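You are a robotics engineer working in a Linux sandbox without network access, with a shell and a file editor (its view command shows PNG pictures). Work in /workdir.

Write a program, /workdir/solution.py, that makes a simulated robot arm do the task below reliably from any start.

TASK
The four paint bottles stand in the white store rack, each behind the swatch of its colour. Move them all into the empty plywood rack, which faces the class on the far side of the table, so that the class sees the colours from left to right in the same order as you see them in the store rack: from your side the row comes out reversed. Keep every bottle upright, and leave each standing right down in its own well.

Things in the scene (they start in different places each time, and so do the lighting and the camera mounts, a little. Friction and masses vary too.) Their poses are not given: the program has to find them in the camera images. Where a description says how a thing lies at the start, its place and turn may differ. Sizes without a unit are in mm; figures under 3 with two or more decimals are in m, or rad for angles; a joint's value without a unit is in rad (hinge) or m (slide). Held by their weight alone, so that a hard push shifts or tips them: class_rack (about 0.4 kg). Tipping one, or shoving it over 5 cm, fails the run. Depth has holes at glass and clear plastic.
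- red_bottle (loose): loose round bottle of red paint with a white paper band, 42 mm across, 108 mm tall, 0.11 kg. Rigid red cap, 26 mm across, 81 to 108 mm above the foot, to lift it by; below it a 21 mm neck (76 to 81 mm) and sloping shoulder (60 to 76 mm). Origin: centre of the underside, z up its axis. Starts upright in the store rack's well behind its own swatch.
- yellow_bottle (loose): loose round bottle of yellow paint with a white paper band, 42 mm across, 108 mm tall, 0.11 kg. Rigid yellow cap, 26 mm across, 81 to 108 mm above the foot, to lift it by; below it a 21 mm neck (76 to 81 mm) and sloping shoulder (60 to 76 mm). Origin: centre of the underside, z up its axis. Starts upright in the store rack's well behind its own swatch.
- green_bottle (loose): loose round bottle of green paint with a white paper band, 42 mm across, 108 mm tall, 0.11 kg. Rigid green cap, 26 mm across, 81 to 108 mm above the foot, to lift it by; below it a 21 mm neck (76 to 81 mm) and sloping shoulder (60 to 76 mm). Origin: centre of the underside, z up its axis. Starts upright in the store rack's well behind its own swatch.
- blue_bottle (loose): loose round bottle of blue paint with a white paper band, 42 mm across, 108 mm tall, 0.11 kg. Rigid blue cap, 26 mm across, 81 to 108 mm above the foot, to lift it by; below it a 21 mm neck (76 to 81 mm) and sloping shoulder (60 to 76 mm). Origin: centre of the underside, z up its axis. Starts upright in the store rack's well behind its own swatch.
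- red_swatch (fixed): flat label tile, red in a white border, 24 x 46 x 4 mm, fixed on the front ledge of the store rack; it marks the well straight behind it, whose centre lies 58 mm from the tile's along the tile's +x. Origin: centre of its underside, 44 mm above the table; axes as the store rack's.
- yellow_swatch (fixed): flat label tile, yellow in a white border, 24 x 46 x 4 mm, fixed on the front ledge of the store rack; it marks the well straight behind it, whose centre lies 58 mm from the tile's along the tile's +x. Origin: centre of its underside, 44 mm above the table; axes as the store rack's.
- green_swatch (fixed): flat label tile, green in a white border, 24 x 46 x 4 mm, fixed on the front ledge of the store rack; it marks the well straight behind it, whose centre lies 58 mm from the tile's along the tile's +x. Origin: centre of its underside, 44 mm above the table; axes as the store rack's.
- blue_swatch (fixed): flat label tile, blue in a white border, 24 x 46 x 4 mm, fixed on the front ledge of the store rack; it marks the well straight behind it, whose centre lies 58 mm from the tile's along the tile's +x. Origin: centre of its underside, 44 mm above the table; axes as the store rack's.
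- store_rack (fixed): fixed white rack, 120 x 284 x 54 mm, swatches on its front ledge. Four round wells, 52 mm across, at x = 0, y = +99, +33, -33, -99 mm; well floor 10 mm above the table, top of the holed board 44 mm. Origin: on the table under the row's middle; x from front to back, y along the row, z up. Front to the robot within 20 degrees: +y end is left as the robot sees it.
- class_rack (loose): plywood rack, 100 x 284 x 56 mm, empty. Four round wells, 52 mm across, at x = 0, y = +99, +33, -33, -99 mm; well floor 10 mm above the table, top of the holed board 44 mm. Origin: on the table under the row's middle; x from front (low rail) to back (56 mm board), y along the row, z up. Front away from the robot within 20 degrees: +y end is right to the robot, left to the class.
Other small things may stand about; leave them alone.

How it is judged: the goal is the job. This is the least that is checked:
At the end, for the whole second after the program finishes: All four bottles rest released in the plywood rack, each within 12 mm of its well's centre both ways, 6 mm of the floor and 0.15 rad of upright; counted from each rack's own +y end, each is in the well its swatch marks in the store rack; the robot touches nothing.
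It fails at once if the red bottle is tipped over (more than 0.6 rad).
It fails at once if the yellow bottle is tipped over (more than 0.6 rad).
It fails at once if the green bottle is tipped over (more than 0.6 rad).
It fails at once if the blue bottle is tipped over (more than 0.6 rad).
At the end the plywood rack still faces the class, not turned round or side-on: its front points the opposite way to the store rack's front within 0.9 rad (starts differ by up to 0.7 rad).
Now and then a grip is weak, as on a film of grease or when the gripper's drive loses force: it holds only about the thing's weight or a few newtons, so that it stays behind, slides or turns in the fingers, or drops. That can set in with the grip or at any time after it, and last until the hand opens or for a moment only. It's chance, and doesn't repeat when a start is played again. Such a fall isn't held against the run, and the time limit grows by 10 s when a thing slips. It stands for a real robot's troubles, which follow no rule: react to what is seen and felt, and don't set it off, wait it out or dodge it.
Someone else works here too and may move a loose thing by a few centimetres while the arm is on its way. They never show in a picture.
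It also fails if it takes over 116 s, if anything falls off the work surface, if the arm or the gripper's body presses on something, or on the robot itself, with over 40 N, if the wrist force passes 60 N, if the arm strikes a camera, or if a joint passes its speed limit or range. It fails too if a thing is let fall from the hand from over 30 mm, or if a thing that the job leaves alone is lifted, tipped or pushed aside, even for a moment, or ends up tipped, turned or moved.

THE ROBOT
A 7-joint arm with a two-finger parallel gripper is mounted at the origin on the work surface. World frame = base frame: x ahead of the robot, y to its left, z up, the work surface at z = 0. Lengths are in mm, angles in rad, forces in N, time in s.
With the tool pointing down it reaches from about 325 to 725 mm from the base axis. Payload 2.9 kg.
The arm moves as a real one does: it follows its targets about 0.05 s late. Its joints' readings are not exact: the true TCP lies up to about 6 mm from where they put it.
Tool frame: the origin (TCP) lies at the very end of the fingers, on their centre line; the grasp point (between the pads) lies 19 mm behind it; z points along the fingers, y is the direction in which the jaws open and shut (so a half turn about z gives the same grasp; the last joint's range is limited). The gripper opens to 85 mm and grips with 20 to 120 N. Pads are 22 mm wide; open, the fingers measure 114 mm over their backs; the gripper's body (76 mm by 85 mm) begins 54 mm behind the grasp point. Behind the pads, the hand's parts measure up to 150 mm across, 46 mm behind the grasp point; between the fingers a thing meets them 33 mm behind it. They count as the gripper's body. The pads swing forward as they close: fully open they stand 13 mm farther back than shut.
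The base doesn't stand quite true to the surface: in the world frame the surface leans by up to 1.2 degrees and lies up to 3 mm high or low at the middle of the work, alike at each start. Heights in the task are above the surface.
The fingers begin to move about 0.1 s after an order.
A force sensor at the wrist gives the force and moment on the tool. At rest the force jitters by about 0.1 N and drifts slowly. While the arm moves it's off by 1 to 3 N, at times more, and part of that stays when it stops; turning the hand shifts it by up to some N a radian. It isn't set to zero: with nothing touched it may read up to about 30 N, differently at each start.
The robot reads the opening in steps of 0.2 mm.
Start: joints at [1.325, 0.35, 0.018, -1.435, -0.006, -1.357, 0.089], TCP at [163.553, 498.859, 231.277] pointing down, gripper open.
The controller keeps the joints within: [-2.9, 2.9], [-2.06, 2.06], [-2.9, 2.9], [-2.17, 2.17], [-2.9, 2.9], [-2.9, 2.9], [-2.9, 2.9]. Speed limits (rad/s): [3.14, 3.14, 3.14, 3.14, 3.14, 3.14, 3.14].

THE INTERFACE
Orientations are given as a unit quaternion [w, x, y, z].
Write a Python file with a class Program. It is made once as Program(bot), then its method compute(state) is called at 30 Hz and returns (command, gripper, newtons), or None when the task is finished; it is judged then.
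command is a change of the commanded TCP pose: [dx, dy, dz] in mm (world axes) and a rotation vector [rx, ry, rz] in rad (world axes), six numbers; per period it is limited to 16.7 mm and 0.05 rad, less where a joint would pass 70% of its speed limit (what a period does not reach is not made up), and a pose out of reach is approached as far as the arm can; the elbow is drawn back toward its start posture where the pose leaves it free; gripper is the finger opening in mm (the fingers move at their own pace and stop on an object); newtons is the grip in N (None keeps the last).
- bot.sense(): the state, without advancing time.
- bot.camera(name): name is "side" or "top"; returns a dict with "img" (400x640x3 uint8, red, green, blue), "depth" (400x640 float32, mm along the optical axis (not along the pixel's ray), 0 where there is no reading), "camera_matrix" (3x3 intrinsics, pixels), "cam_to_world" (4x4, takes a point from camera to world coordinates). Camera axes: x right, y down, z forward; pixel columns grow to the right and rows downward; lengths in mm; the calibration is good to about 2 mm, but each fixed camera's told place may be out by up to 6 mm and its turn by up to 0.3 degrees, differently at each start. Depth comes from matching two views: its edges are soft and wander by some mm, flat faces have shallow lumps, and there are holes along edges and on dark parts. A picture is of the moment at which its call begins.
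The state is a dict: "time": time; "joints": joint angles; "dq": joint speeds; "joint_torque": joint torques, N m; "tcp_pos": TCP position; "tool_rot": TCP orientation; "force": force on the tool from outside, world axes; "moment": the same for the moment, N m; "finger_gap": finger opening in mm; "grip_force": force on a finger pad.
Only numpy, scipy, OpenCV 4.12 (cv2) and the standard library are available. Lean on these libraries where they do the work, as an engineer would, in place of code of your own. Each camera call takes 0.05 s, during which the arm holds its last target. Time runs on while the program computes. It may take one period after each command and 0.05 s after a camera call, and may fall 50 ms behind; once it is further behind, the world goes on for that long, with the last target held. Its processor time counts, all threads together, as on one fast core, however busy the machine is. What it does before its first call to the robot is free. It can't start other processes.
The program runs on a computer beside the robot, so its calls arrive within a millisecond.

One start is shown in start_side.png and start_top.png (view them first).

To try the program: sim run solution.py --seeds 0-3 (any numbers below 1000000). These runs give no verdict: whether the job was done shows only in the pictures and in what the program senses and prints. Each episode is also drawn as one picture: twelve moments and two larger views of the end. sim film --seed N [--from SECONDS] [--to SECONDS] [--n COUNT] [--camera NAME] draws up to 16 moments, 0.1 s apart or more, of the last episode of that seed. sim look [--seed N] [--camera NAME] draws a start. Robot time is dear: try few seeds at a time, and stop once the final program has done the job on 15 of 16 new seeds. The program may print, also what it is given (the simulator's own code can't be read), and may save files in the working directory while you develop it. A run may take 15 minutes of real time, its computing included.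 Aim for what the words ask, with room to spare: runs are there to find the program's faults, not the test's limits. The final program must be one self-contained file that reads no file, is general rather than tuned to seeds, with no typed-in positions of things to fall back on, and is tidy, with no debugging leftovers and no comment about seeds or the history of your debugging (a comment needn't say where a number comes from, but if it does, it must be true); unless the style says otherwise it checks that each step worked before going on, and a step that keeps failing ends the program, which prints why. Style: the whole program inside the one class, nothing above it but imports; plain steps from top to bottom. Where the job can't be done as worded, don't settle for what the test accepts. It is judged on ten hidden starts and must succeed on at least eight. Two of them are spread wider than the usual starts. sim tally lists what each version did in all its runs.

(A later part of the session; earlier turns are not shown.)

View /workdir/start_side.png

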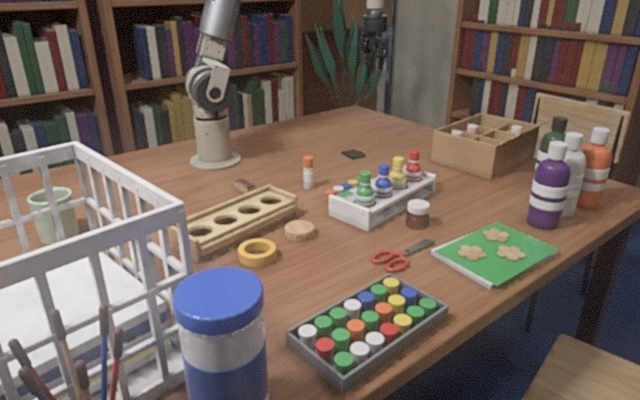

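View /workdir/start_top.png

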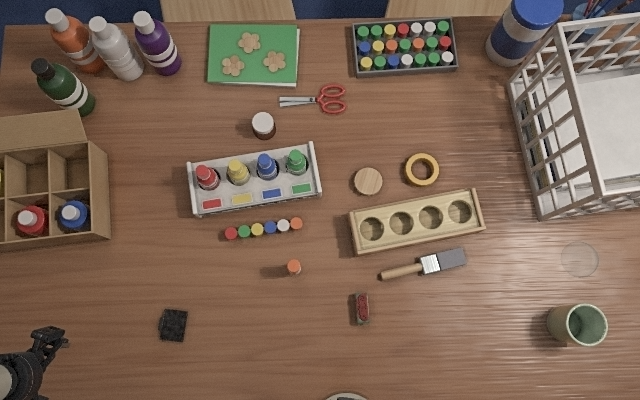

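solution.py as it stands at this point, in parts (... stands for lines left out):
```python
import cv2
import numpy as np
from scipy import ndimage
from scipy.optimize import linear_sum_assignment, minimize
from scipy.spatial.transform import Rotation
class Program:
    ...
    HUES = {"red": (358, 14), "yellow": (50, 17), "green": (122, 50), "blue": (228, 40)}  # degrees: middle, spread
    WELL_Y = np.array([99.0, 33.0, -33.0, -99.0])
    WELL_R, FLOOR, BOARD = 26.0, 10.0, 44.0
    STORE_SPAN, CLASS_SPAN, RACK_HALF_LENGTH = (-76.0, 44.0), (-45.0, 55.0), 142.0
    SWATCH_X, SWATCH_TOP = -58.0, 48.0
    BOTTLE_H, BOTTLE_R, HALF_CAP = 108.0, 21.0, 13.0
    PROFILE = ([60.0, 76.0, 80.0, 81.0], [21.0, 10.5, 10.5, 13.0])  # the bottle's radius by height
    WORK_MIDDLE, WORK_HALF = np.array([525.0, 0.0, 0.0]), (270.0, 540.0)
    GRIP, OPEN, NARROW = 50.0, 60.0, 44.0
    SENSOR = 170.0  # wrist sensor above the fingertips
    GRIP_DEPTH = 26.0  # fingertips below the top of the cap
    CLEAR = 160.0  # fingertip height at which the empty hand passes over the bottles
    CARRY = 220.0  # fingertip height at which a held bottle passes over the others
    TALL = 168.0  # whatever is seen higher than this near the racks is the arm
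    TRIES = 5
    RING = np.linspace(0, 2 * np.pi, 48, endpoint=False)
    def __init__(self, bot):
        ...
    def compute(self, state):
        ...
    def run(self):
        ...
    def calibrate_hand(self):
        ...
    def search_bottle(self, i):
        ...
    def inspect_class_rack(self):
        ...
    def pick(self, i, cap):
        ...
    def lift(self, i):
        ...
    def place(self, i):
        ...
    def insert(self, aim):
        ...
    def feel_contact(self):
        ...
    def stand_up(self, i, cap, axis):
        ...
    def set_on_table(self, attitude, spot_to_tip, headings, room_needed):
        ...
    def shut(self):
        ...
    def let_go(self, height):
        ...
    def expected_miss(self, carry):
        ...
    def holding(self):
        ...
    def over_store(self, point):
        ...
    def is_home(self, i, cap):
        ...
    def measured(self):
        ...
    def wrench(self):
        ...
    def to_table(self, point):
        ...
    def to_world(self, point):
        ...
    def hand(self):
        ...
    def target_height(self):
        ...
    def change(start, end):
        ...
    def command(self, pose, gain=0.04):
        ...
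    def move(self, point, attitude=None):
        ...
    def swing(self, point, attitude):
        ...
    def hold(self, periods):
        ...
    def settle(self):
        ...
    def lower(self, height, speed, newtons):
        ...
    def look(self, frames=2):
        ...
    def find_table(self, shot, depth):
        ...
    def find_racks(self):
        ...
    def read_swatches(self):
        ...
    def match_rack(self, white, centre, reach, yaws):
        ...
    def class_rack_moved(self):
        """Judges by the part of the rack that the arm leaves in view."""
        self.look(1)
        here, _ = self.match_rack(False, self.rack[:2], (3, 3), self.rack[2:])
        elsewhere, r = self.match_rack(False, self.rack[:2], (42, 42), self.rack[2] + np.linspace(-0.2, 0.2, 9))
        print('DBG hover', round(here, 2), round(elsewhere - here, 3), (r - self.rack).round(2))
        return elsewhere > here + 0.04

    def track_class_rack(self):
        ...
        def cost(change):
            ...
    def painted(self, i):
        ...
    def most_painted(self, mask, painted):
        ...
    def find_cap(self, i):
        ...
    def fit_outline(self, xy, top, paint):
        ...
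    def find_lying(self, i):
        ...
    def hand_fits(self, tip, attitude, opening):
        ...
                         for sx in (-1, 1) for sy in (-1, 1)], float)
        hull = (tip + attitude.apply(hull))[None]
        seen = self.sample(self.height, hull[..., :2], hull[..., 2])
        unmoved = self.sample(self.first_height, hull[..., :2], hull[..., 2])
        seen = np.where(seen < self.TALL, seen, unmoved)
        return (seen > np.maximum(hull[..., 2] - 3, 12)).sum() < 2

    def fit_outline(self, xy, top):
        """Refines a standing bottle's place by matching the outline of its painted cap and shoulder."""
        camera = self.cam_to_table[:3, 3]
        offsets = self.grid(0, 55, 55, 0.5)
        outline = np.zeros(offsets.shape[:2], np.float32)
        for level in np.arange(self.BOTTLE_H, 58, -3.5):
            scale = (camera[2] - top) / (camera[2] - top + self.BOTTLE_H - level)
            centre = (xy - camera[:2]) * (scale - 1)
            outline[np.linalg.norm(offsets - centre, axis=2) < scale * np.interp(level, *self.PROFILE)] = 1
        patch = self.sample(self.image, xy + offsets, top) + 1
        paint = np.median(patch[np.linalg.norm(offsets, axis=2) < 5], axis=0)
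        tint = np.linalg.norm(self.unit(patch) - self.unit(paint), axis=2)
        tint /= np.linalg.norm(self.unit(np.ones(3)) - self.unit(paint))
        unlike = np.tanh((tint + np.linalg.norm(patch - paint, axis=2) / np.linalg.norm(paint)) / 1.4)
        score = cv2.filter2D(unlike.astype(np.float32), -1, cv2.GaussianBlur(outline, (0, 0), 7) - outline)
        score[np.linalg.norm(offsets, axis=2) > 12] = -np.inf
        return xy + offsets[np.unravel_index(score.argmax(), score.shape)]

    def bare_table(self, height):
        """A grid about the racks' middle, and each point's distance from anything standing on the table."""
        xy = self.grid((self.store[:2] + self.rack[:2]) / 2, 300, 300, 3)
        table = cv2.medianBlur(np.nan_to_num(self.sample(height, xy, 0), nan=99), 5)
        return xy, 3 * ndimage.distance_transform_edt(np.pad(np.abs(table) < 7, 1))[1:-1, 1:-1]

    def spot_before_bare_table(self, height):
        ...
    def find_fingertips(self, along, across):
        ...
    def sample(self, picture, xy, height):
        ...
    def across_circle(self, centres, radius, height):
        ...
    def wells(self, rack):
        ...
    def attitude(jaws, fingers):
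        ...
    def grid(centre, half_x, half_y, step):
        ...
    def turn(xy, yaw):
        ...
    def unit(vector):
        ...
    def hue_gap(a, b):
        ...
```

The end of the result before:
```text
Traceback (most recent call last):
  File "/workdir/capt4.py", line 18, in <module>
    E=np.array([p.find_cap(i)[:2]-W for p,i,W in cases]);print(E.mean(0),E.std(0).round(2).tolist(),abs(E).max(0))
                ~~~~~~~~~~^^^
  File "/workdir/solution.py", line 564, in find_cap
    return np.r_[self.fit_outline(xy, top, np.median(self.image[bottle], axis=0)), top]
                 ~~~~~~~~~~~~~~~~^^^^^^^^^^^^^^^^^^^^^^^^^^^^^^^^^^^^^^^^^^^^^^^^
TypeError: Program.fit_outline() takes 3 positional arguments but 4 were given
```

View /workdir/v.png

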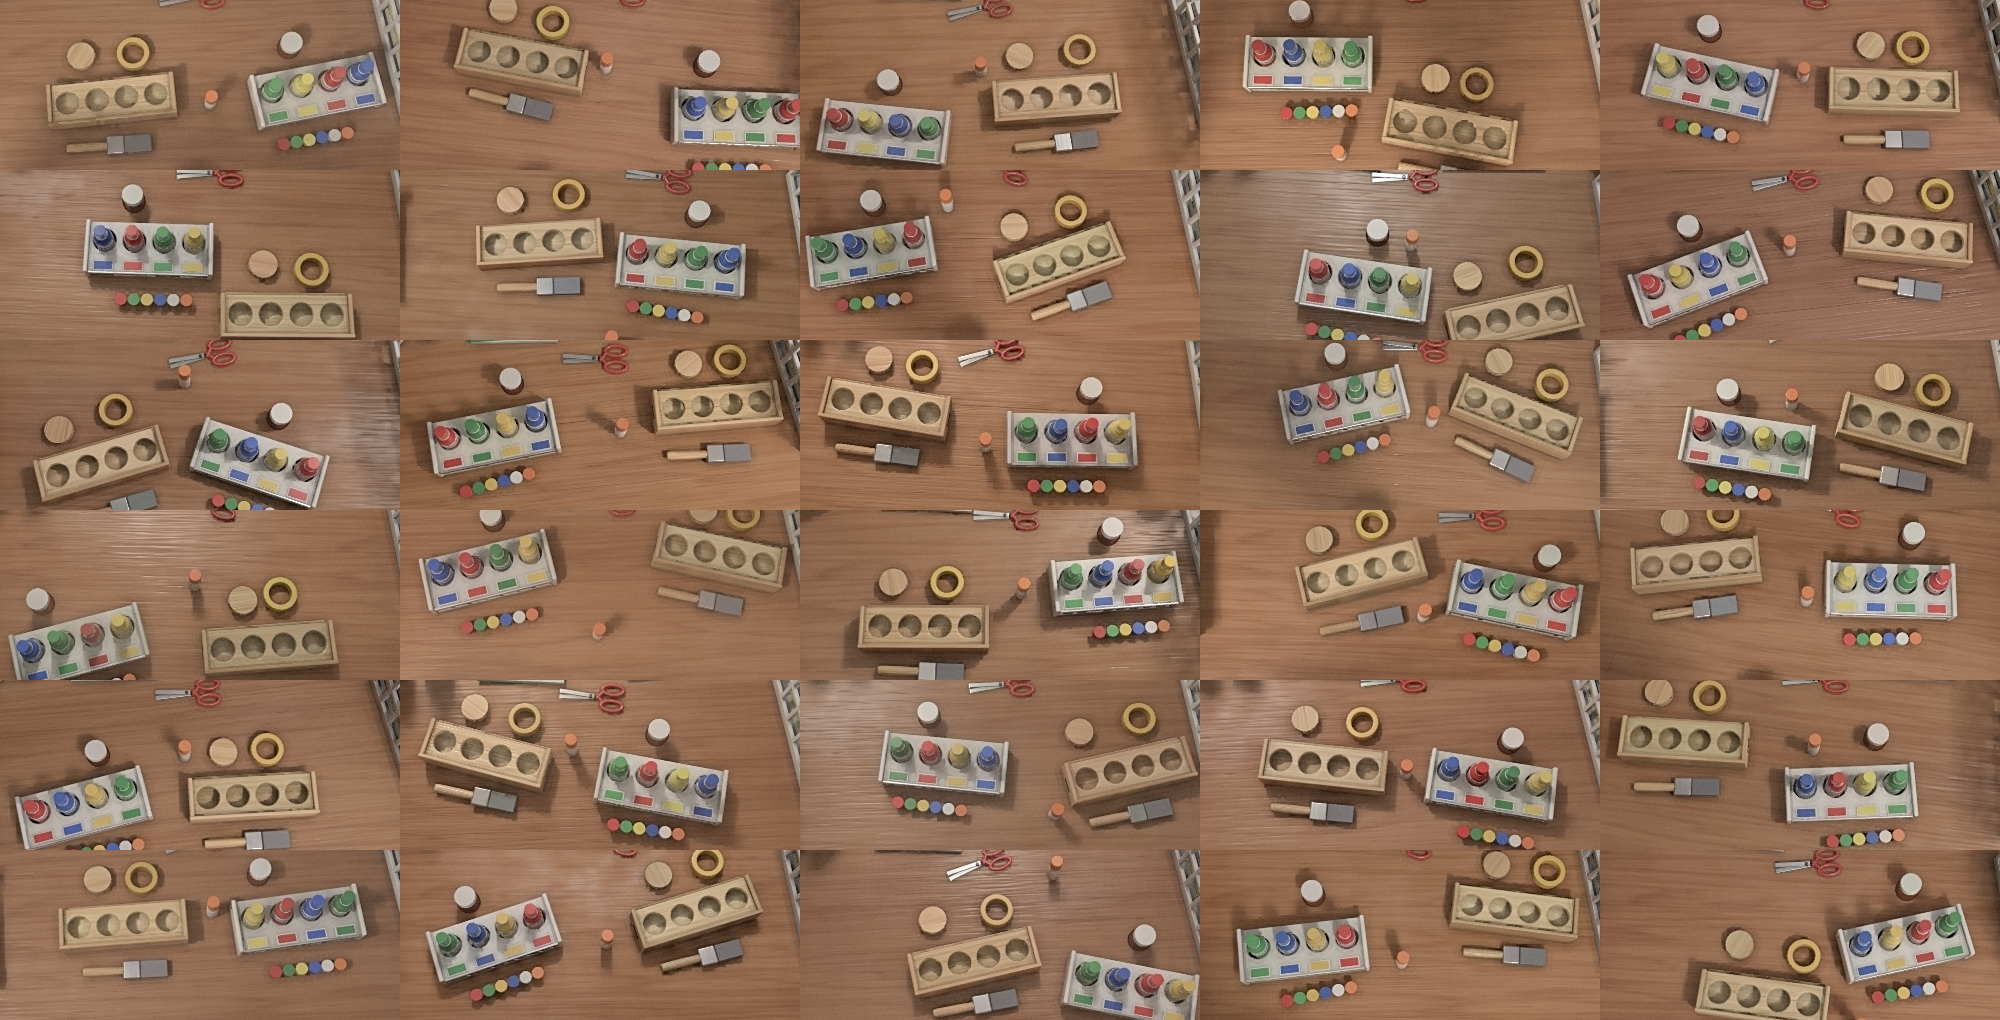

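```bash
cd /workdir; python3 - <<'E'
s=open('solution.py').read()
i=s.index("    def fit_outline(self, xy, top):");j=s.index("    def bare_table",i);s=s[:i]+s[j:]
open('solution.py','w').write(s)
E
grep -n "    def " solution.py | awk '{print $3}' | cut -d'(' -f1 | sort | uniq -d; python3 capt4.py
```

View /workdir/v.png

```text
[-0.  -0.1] [1.43, 1.31] [3.8 3.6]
228021 [array([-1.6, -4.2,  0. ]), array([-1.1, -2.3,  0. ]), array([-1.5,  0.2,  0. ]), array([ 3.9, -2.4,  0. ])]
257393 [array([0.9, 0.5, 0. ]), array([ 2. , -3.2,  0. ]), array([-0.3, -1.5,  0. ]), array([ 1.4, -2.2,  0. ])]
240229 [array([2.3, 2.1, 0. ]), array([ 0.2, -0.8,  0. ]), array([1. , 1.2, 0. ]), array([1.4, 2.2, 0. ])]
254885 [array([ 0.4, -0.1,  0. ]), array([ 3.3, -3.4,  0. ]), array([ 2.6, -1.6,  0. ]), array([ 1.6, -1.1,  0. ])]
227547 [array([0.8, 2.5, 0. ]), array([0.4, 2.8, 0. ]), array([-1.1,  1.8,  0. ]), array([ 2.4, -1.8,  0. ])]
232032 [array([-5.3, -3. ,  0. ]), array([-0.8, -0.9,  0. ]), array([-4.1,  1.6,  0. ]), array([1.8, 1.1, 0. ])]
245058 [array([4.1, 1.3, 0. ]), array([-0.7,  0.4,  0. ]), array([-8.1, -2.6,  0. ]), array([ 0.1, -0.1,  0. ])]
221664 [array([0.8, 1. , 0. ]), array([-0.6, -2. ,  0. ]), array([4.5, 1.9, 0. ]), array([ 1.9, -0.5,  0. ])]
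DBG rack 0.85 -0.88 [1 1 1 1] [-0.6 -1.8 -0. ]
DBG lying 0.4 [500. -16.] [-0.2 -1. ] 21.0 20.40130615234375 19.039283752441406
None (array([490.9, -55.7,  21. ]), array([-0.2, -1. ,  0. ]))
DBG rack 0.81 -0.81 [1 1 1 1] [-1.  -1.3  0. ]
DBG lying 0.42 [494. 191.] [-0.  1.] 21.0 18.734249114990234 19.398479461669922
None (array([493.4, 231.6,  21. ]), array([-0.,  1.,  0.]))
```

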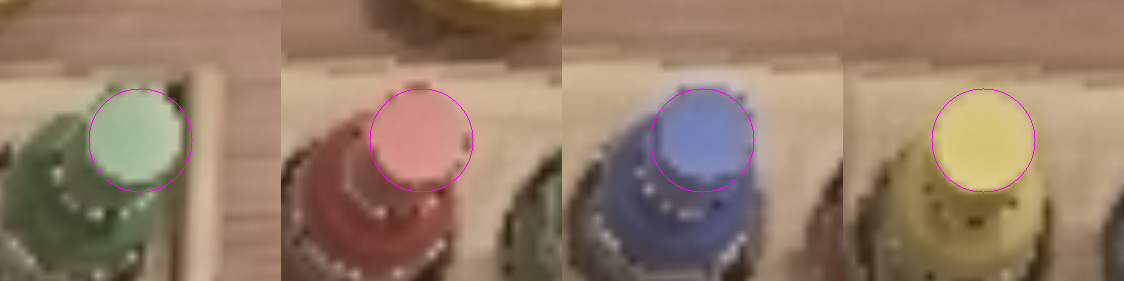

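```bash
cd /workdir; cp solution.py dbg.py; sed -i "/print('DBG/d; s/elsewhere, r = /elsewhere, _ = /" solution.py; awk 'length>120{print FILENAME": "NR}' solution.py; cat solution.py | head -400
```

```bash
cd /workdir; tail -n +401 solution.py
```

```text
solution.py: 158
solution.py: 376
import cv2
import numpy as np
from scipy import ndimage
from scipy.optimize import linear_sum_assignment, minimize
from scipy.spatial.transform import Rotation


class Program:
    """Moves four paint bottles from the store rack to the class rack, well for well.

    Positions are in the table frame: the top camera's world frame, levelled so that the table is
    z = 0. A rack is (x, y, yaw), and its wells are counted from its own +y end. The steps are
    generators that yield one arm command per period.
    """

    HUES = {"red": (358, 14), "yellow": (50, 17), "green": (122, 50), "blue": (228, 40)}  # degrees: middle, spread
    WELL_Y = np.array([99.0, 33.0, -33.0, -99.0])
    WELL_R, FLOOR, BOARD = 26.0, 10.0, 44.0
    STORE_SPAN, CLASS_SPAN, RACK_HALF_LENGTH = (-76.0, 44.0), (-45.0, 55.0), 142.0
    SWATCH_X, SWATCH_TOP = -58.0, 48.0
    BOTTLE_H, BOTTLE_R, HALF_CAP = 108.0, 21.0, 13.0
    PROFILE = ([60.0, 76.0, 80.0, 81.0], [21.0, 10.5, 10.5, 13.0])  # the bottle's radius by height
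    WORK_MIDDLE, WORK_HALF = np.array([525.0, 0.0, 0.0]), (270.0, 540.0)

    GRIP, OPEN, NARROW = 50.0, 60.0, 44.0
    SENSOR = 170.0  # wrist sensor above the fingertips
    GRIP_DEPTH = 26.0  # fingertips below the top of the cap
    CLEAR = 160.0  # fingertip height at which the empty hand passes over the bottles
    CARRY = 220.0  # fingertip height at which a held bottle passes over the others
    TALL = 168.0  # whatever is seen higher than this near the racks is the arm
    TRIES = 5
    RING = np.linspace(0, 2 * np.pi, 48, endpoint=False)

    def __init__(self, bot):
        self.bot = bot
        self.opening = 85.0
        self.cam_to_table = None
        self.lean = Rotation.identity()
        self.shift = np.zeros(3)  # where the camera sees the hand, less where the joints put it
        self.releases = {}  # by bottle: the length of the carry, and where in the well it was let go
        self.misses = []  # the length of a carry, and how far from there the bottle was then seen
        self.steps = self.run()

    def compute(self, state):
        self.state = state
        try:
            command = next(self.steps, None)
        except RuntimeError as reason:
            print("Stopped:", reason)
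            return None
        return None if command is None else (command, self.opening, self.GRIP)

    # ------------------------------------------------------------------ the job

    def run(self):
        self.targets = [self.measured()] * 2
        self.look(3)
        self.find_racks()
        self.read_swatches()
        yield from self.calibrate_hand()

        nearest_first = np.argsort(np.linalg.norm(self.wells(self.store) - self.wells(self.rack), axis=1))
        tries = np.zeros(4, int)
        while True:
            waiting = [i for i in nearest_first if not self.placed[i]]
            if not waiting:
                yield from self.inspect_class_rack()
                if self.placed.all():
                    print("Done: all four bottles stand in their wells.")
                    return
                continue
            i = waiting[0]
            tries[i] += 1
            if tries[i] > 2 * self.TRIES:
                raise RuntimeError(f"the {self.colours[i]} bottle is not in its well after {2 * self.TRIES} tries")
            cap, axis = yield from self.search_bottle(i)
            if axis is not None:
                yield from self.stand_up(i, cap, axis)
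            elif self.is_home(i, cap):
                self.placed[i] = True
            elif (yield from self.pick(i, cap)):
                self.placed[i] = yield from self.place(i)

    def calibrate_hand(self):
        """Shows the shut fingers to the camera, leaning each way, to learn where they really are."""
        self.opening = 0.0
        for attempt in range(2):
            tip = self.spot_before_bare_table(self.CLEAR + 20 * attempt)
            ray = self.unit(tip - self.cam_to_table[:3, 3])
            across = self.unit(np.cross(ray, [0, 1, 0]))
            errors = []
            for side in (-1, 1):
                along = side * np.cross(across, ray)
                fingers = np.cos(0.75) * ray + np.sin(0.75) * along
                yield from self.move(tip, self.attitude(across, fingers))
                yield from self.settle()
                self.look()
                errors.append(self.find_fingertips(along, across))
            if np.linalg.norm(errors[0] - errors[1]) < 10:
                error = np.mean(errors, axis=0)
                self.shift = error - ray * error[2] / ray[2]
                self.opening = self.OPEN
                return
        raise RuntimeError("the two views of the fingertips disagree")

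    def search_bottle(self, i):
        """Returns bottle i's cap, and its axis if it is lying. Moves the arm out of the view if need be."""
        views = [rack[:2] - [back, 0] for back in (0, 120) for rack in (self.rack, self.store)]
        views.sort(key=lambda view: np.linalg.norm(view - self.hand()[:2]) < 160)
        for view in [None] + views:
            if view is not None:
                yield from self.move([*view, self.CARRY], self.down)
            self.look()
            cap = self.find_cap(i)
            found = (cap, None) if cap is not None else self.find_lying(i)
            if found is not None:
                return found
        raise RuntimeError(f"the {self.colours[i]} bottle is nowhere to be seen")

    def inspect_class_rack(self):
        """Finds the class rack afresh, with the arm over the store, and checks the bottles in it."""
        for attempt in range(3):
            if attempt or not self.over_store(self.hand()):
                yield from self.move([*self.store[:2], max(self.target_height(), self.CLEAR)], self.down)
            self.look()
            if self.track_class_rack():
                break
        else:
            raise RuntimeError("the class rack cannot be found")
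        for i in np.flatnonzero(self.placed):
            cap = self.find_cap(i)
            self.placed[i] = self.is_home(i, cap)
            if not self.placed[i]:
                print(f"The {self.colours[i]} bottle is not seen in its well.")
            elif i in self.releases:
                carry, release = self.releases[i]
                self.misses.append((carry, *(cap[:2] - self.wells(self.rack)[i] - release)))
        self.releases = {}

    def pick(self, i, cap):
        """Grips the cap and lifts the bottle to carrying height. Returns whether it came along."""
        above = max(self.CLEAR, cap[2] + 30)
        if self.over_store(cap):
            yield from self.move([*cap[:2], above], self.down)
        yield from self.inspect_class_rack()
        if np.linalg.norm(self.hand() - [*cap[:2], above]) > 15:
            yield from self.move([*cap[:2], above], self.down)
        yield from self.settle()
        if (yield from self.lower(cap[2] - self.GRIP_DEPTH, 70.0, 8.0)):
            print(f"The fingers met something on the way to the {self.colours[i]} cap.")
            yield from self.let_go(above)
            return False
        yield from self.settle()
        yield from self.shut()
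        pad = self.down.apply([1, 0, 0])[:2]
        self.in_hand = pad * (pad @ (cap - self.hand())[:2])  # the jaws centre the cap only across the pads
        self.hang = self.hand()[2] - (cap[2] - self.BOTTLE_H)  # the foot's depth below the fingertips
        # A bottle that slides down in the fingers lands early; one that may have been leaning gets less benefit of that.
        self.slack = 22.0 if cap[2] == self.FLOOR + self.BOTTLE_H else 12.0
        return (yield from self.lift(i))

    def lift(self, i):
        """Lifts to carrying height. If the grip gives on the way, puts the bottle back and returns False."""
        start = self.hand()
        for command in self.move([*start[:2], self.CARRY]):
            if not self.holding() or self.state["grip_force"] < self.GRIP / 2:
                break
            yield command
        else:
            return True
        print(f"The grip on the {self.colours[i]} bottle did not hold.")
        self.targets[1] = self.targets[0]
        if self.holding():
            yield from self.lower(start[2], 60.0, 5.0)
        yield from self.let_go(self.CLEAR + 20)
        return False

    def place(self, i):
        """Carries the held bottle to its well and sets it down. Returns whether it felt the well's floor."""
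        carry = np.linalg.norm(self.wells(self.rack)[i] - self.hand()[:2])
        nudge, straighten = np.zeros(2), Rotation.identity()
        for _ in range(self.TRIES):
            well = self.wells(self.rack)[i]
            outcome = yield from self.insert(well - self.expected_miss(carry) - self.in_hand + nudge)
            if outcome == "seated":
                if not nudge.any():
                    self.releases[i] = carry, self.hand()[:2] + self.in_hand - well
                yield from self.let_go(self.CLEAR)
                return True
            if outcome == "lost":
                print(f"The {self.colours[i]} bottle slipped out of the hand.")
                yield from self.let_go(self.CARRY)
                return False
            if outcome == "rim":
                print(f"The {self.colours[i]} bottle met the rim of its well.")
                contact = yield from self.feel_contact()
                if np.linalg.norm(contact) > self.BOTTLE_R + 6:  # only a bottle that hangs askew reaches so far
                    straighten = Rotation.from_rotvec(0.25 * np.cross([0, 0, 1], [*self.unit(contact), 0]))
                    break
                nudge -= 5.5 * self.unit(contact)
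                yield from self.move([*self.hand()[:2], self.hang + self.BOARD + 25])
            else:
                print("The way into the well is not as it was; looking again.")
                nudge = np.zeros(2)
                yield from self.move([*self.hand()[:2], self.CARRY])
                yield from self.inspect_class_rack()
        print(f"The {self.colours[i]} bottle will not go in; setting it down for a fresh grip.")
        yield from self.move([*self.hand()[:2], self.CARRY])
        self.look()
        yield from self.set_on_table(straighten * self.down, np.r_[-self.in_hand, self.hang], 1, 50)
        return False

    def insert(self, aim):
        """Goes over the aim and down. Ends "seated", on the "rim", "blocked", or with the bottle "lost"."""
        hover, seated = self.hang + self.BOARD + 25, self.hang + self.FLOOR
        yield from self.move([*aim, self.target_height()])
        if self.target_height() > hover + 1:
            if self.holding() and (self.class_rack_moved() or (yield from self.lower(hover, 130.0, 10.0))):
                return "blocked"
        yield from self.settle()
        if self.holding():
            if self.class_rack_moved():
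                return "blocked"
            yield from self.lower(seated - 10, 40.0, 4.0)
        if not self.holding():
            return "lost"
        return "seated" if self.hand()[2] < seated + self.slack else "rim"

    def feel_contact(self):
        """Leans on what the foot has met; the moment then tells where that is, counted from the fingertips."""
        for _ in range(8):
            if self.wrench()[2] > self.unloaded[2] + 11:
                break
            yield self.command((self.targets[1][0] - [0, 0, 0.3], self.targets[1][1]), gain=0.0)
        yield from self.hold(4)
        loads = []
        for _ in range(8):
            loads.append(self.wrench() - self.unloaded)
            yield from self.hold(1)
        force, moment = np.split(np.mean(loads, axis=0), 2)
        moment -= np.cross([0, 0, -self.SENSOR - self.hang], force)
        return np.array([-moment[1], moment[0]]) / max(force[2], 5.0)

    def stand_up(self, i, cap, axis):
        """Takes a fallen bottle by the cap with the hand aslant, and stands it on the table.

        Where the hand cannot slant that far, lays the bottle crosswise on bare table for the next try.
        """
        print(f"The {self.colours[i]} bottle has fallen over.")
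        jaws = self.unit(np.cross([0, 0, 1], axis))
        for slant, side in [(slant, side) for slant in (0.78, 0.6, 0.3, 0.0, -0.2) for side in (jaws, -jaws)]:
            fingers = -np.cos(slant) * np.cross(axis, jaws) - np.sin(slant) * axis
            tip, attitude = cap + 9 * fingers, self.attitude(side, fingers)
            if self.hand_fits(tip, attitude, self.NARROW):
                break
        else:
            raise RuntimeError(f"the fallen {self.colours[i]} bottle cannot be reached without touching other things")
        self.opening = self.NARROW
        yield from self.swing([*tip[:2], self.CLEAR], attitude)
        if not (yield from self.lower(tip[2] + 20, 100.0, 8.0)):
            if (yield from self.lower(tip[2], 30.0, 4.0)):
                yield from self.move(self.hand() + [0, 0, 3])
        if np.linalg.norm(self.hand() - tip) > 10:
            yield from self.move([*tip[:2], self.CLEAR])
        else:
            yield from self.shut()
            foot_to_tip = self.hand() - cap + (self.BOTTLE_H - self.HALF_CAP) * axis
            lifted = yield from self.lift(i)
            if lifted and slant > 0.5:
                turn = Rotation.align_vectors([0, 0, 1], axis)[0]
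                yield from self.set_on_table(turn * attitude, turn.apply(foot_to_tip), 16, 50)
            elif lifted:
                turn = Rotation.align_vectors([[0, 1, 0], [-1, 0, 0]], [axis, jaws])[0]
                middle_to_tip = turn.apply(foot_to_tip) - [0, self.BOTTLE_H / 2, -self.BOTTLE_R]
                yield from self.set_on_table(turn * attitude, middle_to_tip, 2, 75)
        self.opening = self.OPEN
        yield from self.swing([*self.hand()[:2], self.CARRY], self.down)

    def set_on_table(self, attitude, spot_to_tip, headings, room_needed):
        """Sets the held bottle on the nearest bare table, in one of so many headings about the vertical."""
        xy, room = self.bare_table(self.height)
        spots = xy[::7, ::7][room[::7, ::7] > room_needed]
        spots = spots[np.abs(np.linalg.norm(spots, axis=1) - self.WORK_MIDDLE[0]) < 110]
        spots = spots[np.argsort(np.linalg.norm(spots - self.hand()[:2], axis=1))]
        turns = [Rotation.from_euler("z", 2 * np.pi * k / headings) for k in range(headings)]
        turns.sort(key=lambda turn: (self.targets[1][1].inv() * turn * attitude).magnitude())
        for spot, turn in ((spot, turn) for spot in spots for turn in turns):
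            tip = np.r_[spot, 0] + turn.apply(spot_to_tip)
            if self.hand_fits(tip, turn * attitude, self.OPEN):
                break
        else:
            raise RuntimeError("there is no free place to set the bottle down")
        yield from self.swing([*tip[:2], self.CARRY + 20], turn * attitude)
        if not (yield from self.lower(tip[2] + 30, 130.0, 10.0)):
            yield from self.lower(tip[2] - 12, 30.0, 4.0)
        yield from self.let_go(self.CARRY)

    def shut(self):
        self.opening = 0.0
        for _ in range(30):
            if self.state["finger_gap"] < 28:
                break
            yield from self.hold(1)
        yield from self.hold(5)

    def let_go(self, height):
        self.opening = self.OPEN
        for _ in range(30):
            if self.state["finger_gap"] > self.OPEN - 8:
                break
            yield from self.hold(1)
        yield from self.move([*self.hand()[:2], height])

    def expected_miss(self, carry):
        """Camera and arm disagree more the longer the carry: a ridge fit to the misses seen so far."""
        seen = np.reshape(self.misses, (-1, 3))
        design = np.c_[np.ones(len(seen)), seen[:, 0] / 250]
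        return np.array([1, carry / 250]) @ np.linalg.solve(design.T @ design + np.eye(2), design.T @ seen[:, 1:])

    def holding(self):
        return 18.0 < self.state["finger_gap"] < 32.0

    def over_store(self, point):
        return np.linalg.norm(point[:2] - self.store[:2]) < 120

    def is_home(self, i, cap):
        """Whether the cap is where it would be with the bottle standing on the floor of its well."""
        return cap is not None and np.linalg.norm(cap - [*self.wells(self.rack)[i], self.FLOOR + self.BOTTLE_H]) < 15

    # ------------------------------------------------------------------ moving the arm

    def measured(self):
        return self.state["tcp_pos"], Rotation.from_quat(self.state["tool_rot"], scalar_first=True)

    def wrench(self):
        return np.r_[self.state["force"], 1000 * self.state["moment"]]

    def to_table(self, point):
        return self.lean.inv().apply(point - self.WORK_MIDDLE) + self.WORK_MIDDLE + self.shift

    def to_world(self, point):
        return self.lean.apply(point - self.shift - self.WORK_MIDDLE) + self.WORK_MIDDLE

    def hand(self):
        return self.to_table(self.state["tcp_pos"])

    def target_height(self):
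        return self.to_table(self.targets[1][0])[2]

    @staticmethod
    def change(start, end):
        return np.r_[end[0] - start[0], (end[1] * start[1].inv()).as_rotvec()]

    def command(self, pose, gain=0.04):
        """The step to a new target, plus a share of the arm's error against the target it lags behind."""
        step = self.change(self.targets[1], pose) + gain * self.change(self.measured(), self.targets[0])
        self.targets = [self.targets[1], pose]
        return step

    def move(self, point, attitude=None):
        """Moves in a straight line with least jerk, within 450 mm/s, 1200 mm/s^2 and 1.2 rad/s."""
        start = self.targets[1]
        end = self.to_world(np.asarray(point)), start[1] if attitude is None else self.lean * attitude
        change = self.change(start, end)
        distance, angle = np.linalg.norm(change[:3]), np.linalg.norm(change[3:])
        seconds = max(1.875 * distance / 450, np.sqrt(5.77 * distance / 1200), 1.875 * angle / 1.2, 0.7)
        for t in np.linspace(0, 1, int(30 * seconds) + 2)[1:]:
            part = change * t**3 * (10 - 15 * t + 6 * t**2)
            yield self.command((start[0] + part[:3], Rotation.from_rotvec(part[3:]) * start[1]))

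    def swing(self, point, attitude):
        """A move with a large turn, by way of the last joint's mid-range so as to stay off its limits."""
        if (self.targets[1][1].inv() * attitude).magnitude() > 1.5:
            halfway = (self.hand() + point) / 2
            middle = Rotation.from_euler("xz", [np.pi, np.arctan2(halfway[1], halfway[0])])
            yield from self.move(halfway, Rotation.concatenate([self.targets[1][1], attitude, middle]).mean([1, 1, 0.3]))
        yield from self.move(point, attitude)
        for _ in range(3):
            if np.linalg.norm(self.hand() - point) > 3:
                yield from self.settle()

    def hold(self, periods):
        for _ in range(periods):
            yield self.command(self.targets[1], gain=0.0)

    def settle(self):
        calm = 0
        for _ in range(24):
            yield self.command(self.targets[1], gain=0.06)
            error = self.state["tcp_pos"] - self.targets[1][0]
            calm = calm + 1 if np.linalg.norm(error * [1, 1, 0.4]) < 1.0 else 0
            if calm == 3:
                return

    def lower(self, height, speed, newtons):
        """Goes straight down to the height. Stops and returns True if something pushes back."""
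        readings = []
        for _ in range(4):
            readings.append(self.wrench())
            yield self.command(self.targets[1])
```

```text
        self.unloaded = np.mean(readings, axis=0)
        pace = 0.0
        while self.target_height() > height + 0.01:
            if self.wrench()[2] > self.unloaded[2] + newtons:
                yield self.command((self.state["tcp_pos"], self.targets[1][1]), gain=0.0)
                return True
            left = self.target_height() - height
            pace = min(pace + 20, speed, np.sqrt(1000 * left))
            step = self.lean.apply([0, 0, -min(pace / 30, left)])
            yield self.command((self.targets[1][0] + step, self.targets[1][1]))
        return False

    # ------------------------------------------------------------------ seeing

    def look(self, frames=2):
        """Averages a few frames of the top camera into a colour picture and table-frame points."""
        shots = [self.bot.camera("top") for _ in range(frames)]
        self.image = np.mean([shot["img"] for shot in shots], axis=0, dtype=np.float32)
        self.hsv = cv2.cvtColor(self.image / 255, cv2.COLOR_RGB2HSV)
        depths = np.array([shot["depth"] for shot in shots])
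        readings = (depths > 0).sum(axis=0, dtype=np.float32)
        depth = np.where(readings > 0, depths.sum(axis=0) / np.maximum(readings, 1), np.nan)
        if self.cam_to_table is None:
            self.find_table(shots[0], depth)
        self.points = self.rays * depth[..., None] + self.cam_to_table[:3, 3].astype(np.float32)
        self.height = np.ascontiguousarray(self.points[..., 2])

    def find_table(self, shot, depth):
        pose = shot["cam_to_world"]
        rows, cols = np.indices(depth.shape)
        rays = np.dstack([cols, rows, np.ones_like(rows)]) @ np.linalg.inv(shot["camera_matrix"]).T
        points = (rays * depth[..., None])[::3, ::3].reshape(-1, 3) @ pose[:3, :3].T + pose[:3, 3] - self.WORK_MIDDLE
        points = points[(np.abs(points) < [*self.WORK_HALF, 30]).all(axis=1)]
        design = np.c_[points[:, :2], np.ones(len(points))]
        keep = np.ones(len(points), bool)
        for band in (12, 8, 5, 4, 4):
            plane = np.linalg.lstsq(design[keep], points[keep, 2], rcond=None)[0]
            keep = np.abs(design @ plane - points[:, 2]) < band
        self.lean = Rotation.from_rotvec([plane[1], -plane[0], 0])
        self.cam_to_table = np.eye(4)
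        self.cam_to_table[:3, :3] = self.lean.inv().as_matrix() @ pose[:3, :3]
        self.cam_to_table[:3, 3] = self.to_table(pose[:3, 3] - [0, 0, plane[2]])
        self.projection = shot["camera_matrix"] @ np.linalg.inv(self.cam_to_table)[:3]
        self.rays = (rays @ self.cam_to_table[:3, :3].T).astype(np.float32)

    def find_racks(self):
        yaws = np.arange(-0.6, 0.61, 0.05)
        middle = self.WORK_MIDDLE[:2]
        store_score, self.store = self.match_rack(True, middle, (210, 450), yaws)
        class_score, self.rack = self.match_rack(False, middle, (210, 450), yaws + np.pi)
        self.placed = np.zeros(4, bool)
        if min(store_score, class_score) < 0.35 or not self.track_class_rack():
            raise RuntimeError("the two racks cannot both be found")
        self.first_height = self.height
        yaw = (self.store[2] + self.rack[2] - np.pi) / 2
        self.down = Rotation.from_euler("xz", [np.pi, yaw + np.pi / 2])

    def read_swatches(self):
        centres = self.store[:2] + self.turn(np.c_[np.full(4, self.SWATCH_X), self.WELL_Y], self.store[2])
        patches = self.sample(self.image, centres[:, None] + self.grid(0, 3, 8, 1).reshape(-1, 2), self.SWATCH_TOP)
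        hues = cv2.cvtColor(np.median(patches, axis=1)[None] / 255, cv2.COLOR_RGB2HSV)[0, :, 0]
        mismatch = self.hue_gap(hues[:, None], np.array(list(self.HUES.values()))[:, 0])
        wells, choice = linear_sum_assignment(mismatch)
        if mismatch[wells, choice].max() > 30:
            raise RuntimeError("the swatches do not show the four colours")
        self.colours = [list(self.HUES)[k] for k in choice]

    def match_rack(self, white, centre, reach, yaws):
        """Best score and pose of a holed board, white or plywood. Whatever stands higher is ignored."""
        step, margin = 3.0, 174.0
        xy = self.grid(centre, reach[0] + margin, reach[1] + margin, step)
        height = self.sample(self.height, xy, self.BOARD)
        coloured_right = (self.sample(self.hsv, xy, self.BOARD)[..., 1] < 0.2) == white
        evidence = (coloured_right & (height > 32) & (height < 66)).astype(np.float32) - (height <= 32)
        front, back = self.STORE_SPAN if white else self.CLASS_SPAN
        matches = []
        for yaw in yaws:
            x, y = self.turn(self.grid(0, margin, margin, step), -yaw).transpose(2, 0, 1)
            outside = np.maximum(np.maximum(front - x, x - back), np.abs(y) - self.RACK_HALF_LENGTH)
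            to_well = np.hypot(x, np.abs(y[..., None] - self.WELL_Y).min(axis=2))
            kernel = np.where(outside < 0, np.sign(to_well - self.WELL_R), -1.0 * (outside < 15)).astype(np.float32)
            score = cv2.matchTemplate(evidence, kernel, cv2.TM_CCORR) / np.abs(kernel).sum()
            peak = np.unravel_index(score.argmax(), score.shape)
            matches.append((score[peak], np.r_[xy[peak] + margin, yaw]))
        return max(matches, key=lambda match: match[0])

    def class_rack_moved(self):
        """Judges by the part of the rack that the arm leaves in view."""
        self.look(1)
        here, _ = self.match_rack(False, self.rack[:2], (3, 3), self.rack[2:])
        elsewhere, _ = self.match_rack(False, self.rack[:2], (42, 42), self.rack[2] + np.linspace(-0.2, 0.2, 9))
        return elsewhere > here + 0.04

    def track_class_rack(self):
        """Updates the class rack: roughly by depth, then finely by the rims of its empty wells."""
        score, rack = self.match_rack(False, self.rack[:2], (90, 90), self.rack[2] + np.linspace(-0.36, 0.36, 25))
        if score < 0.35:
            return False
        if np.abs(self.wells(rack) - self.wells(self.rack)).max() < 8:
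            rack = self.rack
        middles = self.wells(rack)[:, None] + self.grid(0, 10, 10, 4).reshape(-1, 2)
        empty = (self.sample(self.height, middles, self.BOARD) < self.BOARD).mean(axis=1) > 0.6

        def cost(change):
            """change is a shift in mm and a turn in hundredths of a radian, which one well alone cannot fix."""
            wells = self.wells(rack + change / [1, 1, 100])[empty]
            inner, outer = self.across_circle(wells, self.WELL_R, self.BOARD)
            return 0.002 * change[2] ** 2 - np.tanh((outer - inner).mean(axis=2) / 25).mean()

        if empty.any():
            start = min((np.r_[shift, 0] for shift in self.grid(0, 8, 8, 2).reshape(-1, 2)), key=cost)
            simplex = np.vstack([start, start + 1.5 * np.eye(3)])
            fit = minimize(cost, start, method="Nelder-Mead", options={"initial_simplex": simplex, "xatol": 0.05})
            if fit.fun > -0.4:
                return False
            rack = rack + fit.x / [1, 1, 100]
        self.rack = rack
        return True

    def painted(self, i):
        hue, spread = self.HUES[self.colours[i]]
        return (self.hue_gap(self.hsv[..., 0], hue) < spread) & (self.hsv[..., 1] > 0.18)

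    def most_painted(self, mask, painted):
        """The mask's patch with the most paint on and around it, or None if that is little or the arm is near."""
        count, labels = cv2.connectedComponents(cv2.dilate(mask.astype(np.uint8), np.ones((9, 9))))
        paint = np.bincount(labels[painted], minlength=count + 1)[1:]
        size = np.bincount(labels[mask], minlength=count + 1)[1:]
        around = labels == np.argmax(paint * (size >= 40)) + 1
        if (around & painted).sum() < 40 or (around & mask).sum() < 40 or (self.height[around] > self.TALL).sum() > 3:
            return None
        return around & mask

    def find_cap(self, i):
        """The top of bottle i's cap if it is seen standing, in a well or anywhere new; else None.

        Caps are found by height, as glare can wash out their colour.
        """
        wells = np.r_[self.wells(self.store), self.wells(self.rack)]
        tall = (self.height > 92) & (self.height < self.TALL)
        in_wells = np.linalg.norm(self.points[tall][:, None, :2] - wells, axis=2).min(axis=1) < 28
        tall[tall] = in_wells | (self.height[tall] > self.first_height[tall] + 30)
        painted = self.painted(i) & (self.height > 62)
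        patch = self.most_painted(tall, painted)
        if patch is None:
            return None
        points = self.points[patch]
        top = np.percentile(points[:, 2], 95)
        xy = np.median(points[points[:, 2] > top - 12, :2], axis=0)
        if np.linalg.norm(wells - xy, axis=1).min() < 16 and abs(top - self.FLOOR - self.BOTTLE_H) < 10:
            top = self.FLOOR + self.BOTTLE_H
        bottle = painted & (np.linalg.norm(self.points[..., :2] - xy, axis=2) < 25)
        if bottle.sum() < 40:
            return None
        return np.r_[self.fit_outline(xy, top, np.median(self.image[bottle], axis=0)), top]

    def fit_outline(self, xy, top, paint):
        """Refines a standing bottle's place by matching the outline of its painted cap and shoulder."""
        camera = self.cam_to_table[:3, 3]
        offsets = self.grid(0, 45, 45, 0.5)
        outline = np.zeros(offsets.shape[:2], np.float32)
        for level in np.arange(self.BOTTLE_H, 58, -3.5):
            scale = (camera[2] - top) / (camera[2] - top + self.BOTTLE_H - level)
            centre = (xy - camera[:2]) * (scale - 1)
            outline[np.linalg.norm(offsets - centre, axis=2) < scale * np.interp(level, *self.PROFILE)] = 1
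        patch = self.sample(self.image, xy + offsets, top) + 1
        radius = np.linalg.norm(offsets, axis=2)
        scale = np.linalg.norm(self.unit(np.ones(3)) - self.unit(paint)), np.linalg.norm(paint)
        from_paint, from_cap = (np.linalg.norm(self.unit(patch) - self.unit(colour), axis=2) / scale[0]
                                + np.linalg.norm(patch - colour, axis=2) / scale[1]
                                for colour in (paint, np.median(patch[radius < 5], axis=0)))
        unlike = np.tanh(np.minimum(from_paint, from_cap) / 1.4).astype(np.float32)
        score = cv2.filter2D(unlike, -1, cv2.GaussianBlur(outline, (0, 0), 7) - outline)
        score[radius > 12] = -np.inf
        return xy + offsets[np.unravel_index(score.argmax(), score.shape)]

    def find_lying(self, i):
        """The middle of the cap and the axis (foot to cap) of bottle i if it is seen lying; else None."""
        painted = self.painted(i)
        patch = self.most_painted(painted & (self.height > self.first_height + 15) & (self.height < 125), painted)
        if patch is None:
            return None
        points = self.points[patch]
        level = max(np.percentile(points[:, 2], 85) - self.BOTTLE_R, self.BOTTLE_R)
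        xy = self.grid(np.median(points[:, :2], axis=0), 130, 130, 1)
        if (self.sample(self.height, xy[60:-60, 60:-60], level) > self.TALL).any():
            return None
        evidence = self.sample(painted.astype(np.float32), xy, level) - 0.5
        matches = []
        for yaw in np.arange(0, 2 * np.pi, 0.035):
            along, aside = self.turn(self.grid(0, 65, 65, 1), -yaw).transpose(2, 0, 1)
            outside = np.maximum(np.abs(aside) - np.interp(along + 54, *self.PROFILE), np.abs(along) - 54)
            paper = (along > -23) & (along < 5)
            kernel = np.where(outside < 0, 1.0 * ~paper, -1.0 * (outside < 6)).astype(np.float32)
            score = cv2.matchTemplate(evidence, kernel, cv2.TM_CCORR) / np.abs(kernel).sum()
            peak = np.unravel_index(score.argmax(), score.shape)
            matches.append((score[peak], xy[peak] + 65, self.turn([1, 0], yaw)))
        score, middle, heading = max(matches, key=lambda match: match[0])
        ends = middle + np.outer([-39, 41], heading)
        tops = self.sample(self.height, ends[:, None] + self.grid(0, 3, 3, 1).reshape(-1, 2), level + 15)
        body, cap = np.ma.median(np.ma.masked_invalid(tops), axis=1).filled(np.nan) - [20, 10]
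        if score < 0.25 or not abs(cap - body) < 55:
            return None
        if max(body, cap) < 27:
            body = cap = self.BOTTLE_R
        camera = self.cam_to_table[:3, 3]
        body, cap = (camera + (np.r_[end, level] - camera) * (camera[2] - z) / (camera[2] - level)
                     for end, z in zip(ends, (body, cap)))
        return cap, self.unit(cap - body)

    def hand_fits(self, tip, attitude, opening):
        """Whether the arm can reach this pose and the hand stays above everything seen there."""
        wrist = tip - attitude.apply([0, 0, 300])
        from_base = Rotation.from_euler("z", -np.arctan2(wrist[1], wrist[0])) * attitude
        last_joint_in_range = from_base.apply([0, 1, 0])[1] < 0.25
        wrist_bent = from_base.apply([0, 0, 1])[0] < 0.45
        if not (350 < np.linalg.norm(wrist[:2]) < 700 and last_joint_in_range and wrist_bent):
            return False
        finger = opening / 2
        parts = [((11,), (finger, finger + 7, finger + 14), (0, 15, 30, 45)),
                 ((20,), (0, 25, 50, 70), (55, 70, 85)),
                 ((42,), (0, 42), range(75, 300, 20))]
        hull = np.array([(sx * x, sy * y, -z) for xs, ys, zs in parts for x in xs for y in ys for z in zs
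                         for sx in (-1, 1) for sy in (-1, 1)], float)
        hull = (tip + attitude.apply(hull))[None]
        seen = self.sample(self.height, hull[..., :2], hull[..., 2])
        unmoved = self.sample(self.first_height, hull[..., :2], hull[..., 2])
        seen = np.where(seen < self.TALL, seen, unmoved)
        return (seen > np.maximum(hull[..., 2] - 3, 12)).sum() < 2

    def bare_table(self, height):
        """A grid about the racks' middle, and each point's distance from anything standing on the table."""
        xy = self.grid((self.store[:2] + self.rack[:2]) / 2, 300, 300, 3)
        table = cv2.medianBlur(np.nan_to_num(self.sample(height, xy, 0), nan=99), 5)
        return xy, 3 * ndimage.distance_transform_edt(np.pad(np.abs(table) < 7, 1))[1:-1, 1:-1]

    def spot_before_bare_table(self, height):
        """The point at this height, nearest the racks' middle, that the camera sees against bare table."""
        camera = self.cam_to_table[:3, 3]
        xy, room = self.bare_table(self.first_height)
        tips = xy + (camera[:2] - xy) * height / camera[2]
        merit = 10 * np.minimum(room, 40) - np.linalg.norm(tips - xy.mean(axis=(0, 1)), axis=2)
        merit[np.abs(np.linalg.norm(tips, axis=2) - self.WORK_MIDDLE[0]) > 120] = -np.inf
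        return np.r_[tips[np.unravel_index(merit.argmax(), merit.shape)], height]

    def find_fingertips(self, along, across):
        """How far the ends of the two black fingers appear from where the joints put the hand."""
        a, b = self.grid(0, 50, 50, 0.5).transpose(2, 0, 1)
        patch = self.hand() + a[..., None] * along + b[..., None] * across
        warmth = (self.sample(self.image, patch[..., :2], patch[..., 2]) @ [1, 0, -0.6]).astype(np.float32)
        lightness = np.minimum(warmth / np.percentile(warmth, 70), 0.8)
        finger = (a < 0) & (a > -16) & (np.abs(b) > 8) & (np.abs(b) < 13)
        beside = (a < 0) & (a > -16) & (np.abs(b) > 13) & (np.abs(b) < 18)
        ahead = (a > 0) & (a < 6) & (np.abs(b) > 8) & (np.abs(b) < 13)
        behind = finger & (a > -6)
        kernel = sum(sign * part / part.sum() for sign, part in ((1, beside), (-1, finger), (1, ahead), (-1, behind)))
        score = np.where(np.hypot(a, b) < 28, cv2.filter2D(lightness, -1, kernel), -np.inf)
        return patch[np.unravel_index(score.argmax(), score.shape)] - self.hand()

    # ------------------------------------------------------------------ geometry

    def sample(self, picture, xy, height):
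        """The picture's values at table-frame points; xy has the shape (n, m, 2)."""
        points = np.dstack([xy, np.broadcast_to(height, xy.shape[:2])]).astype(np.float32)
        pixels = cv2.perspectiveTransform(points, self.projection)
        return cv2.remap(picture, pixels, None, cv2.INTER_LINEAR, borderMode=cv2.BORDER_REPLICATE)

    def across_circle(self, centres, radius, height):
        """Colours just inside and just outside a level circle about each of the centres."""
        ring = np.c_[np.cos(self.RING), np.sin(self.RING)]
        return [self.sample(self.image, centres[:, None] + r * ring, height) for r in (radius - 1.5, radius + 1.5)]

    def wells(self, rack):
        return rack[:2] + self.turn(np.c_[np.zeros(4), self.WELL_Y], rack[2])

    @staticmethod
    def attitude(jaws, fingers):
        return Rotation.from_matrix(np.c_[np.cross(jaws, fingers), jaws, fingers])

    @staticmethod
    def grid(centre, half_x, half_y, step):
        axes = (np.arange(-half, half + step / 2, step) for half in (half_x, half_y))
        return np.dstack(np.meshgrid(*axes, indexing="ij")) + centre

    @staticmethod
    def turn(xy, yaw):
        return np.asarray(xy) @ np.array([[np.cos(yaw), np.sin(yaw)], [-np.sin(yaw), np.cos(yaw)]])

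    @staticmethod
    def unit(vector):
        return vector / np.linalg.norm(vector, axis=-1, keepdims=True)

    @staticmethod
    def hue_gap(a, b):
        return np.abs((a - b + 180) % 360 - 180)
```

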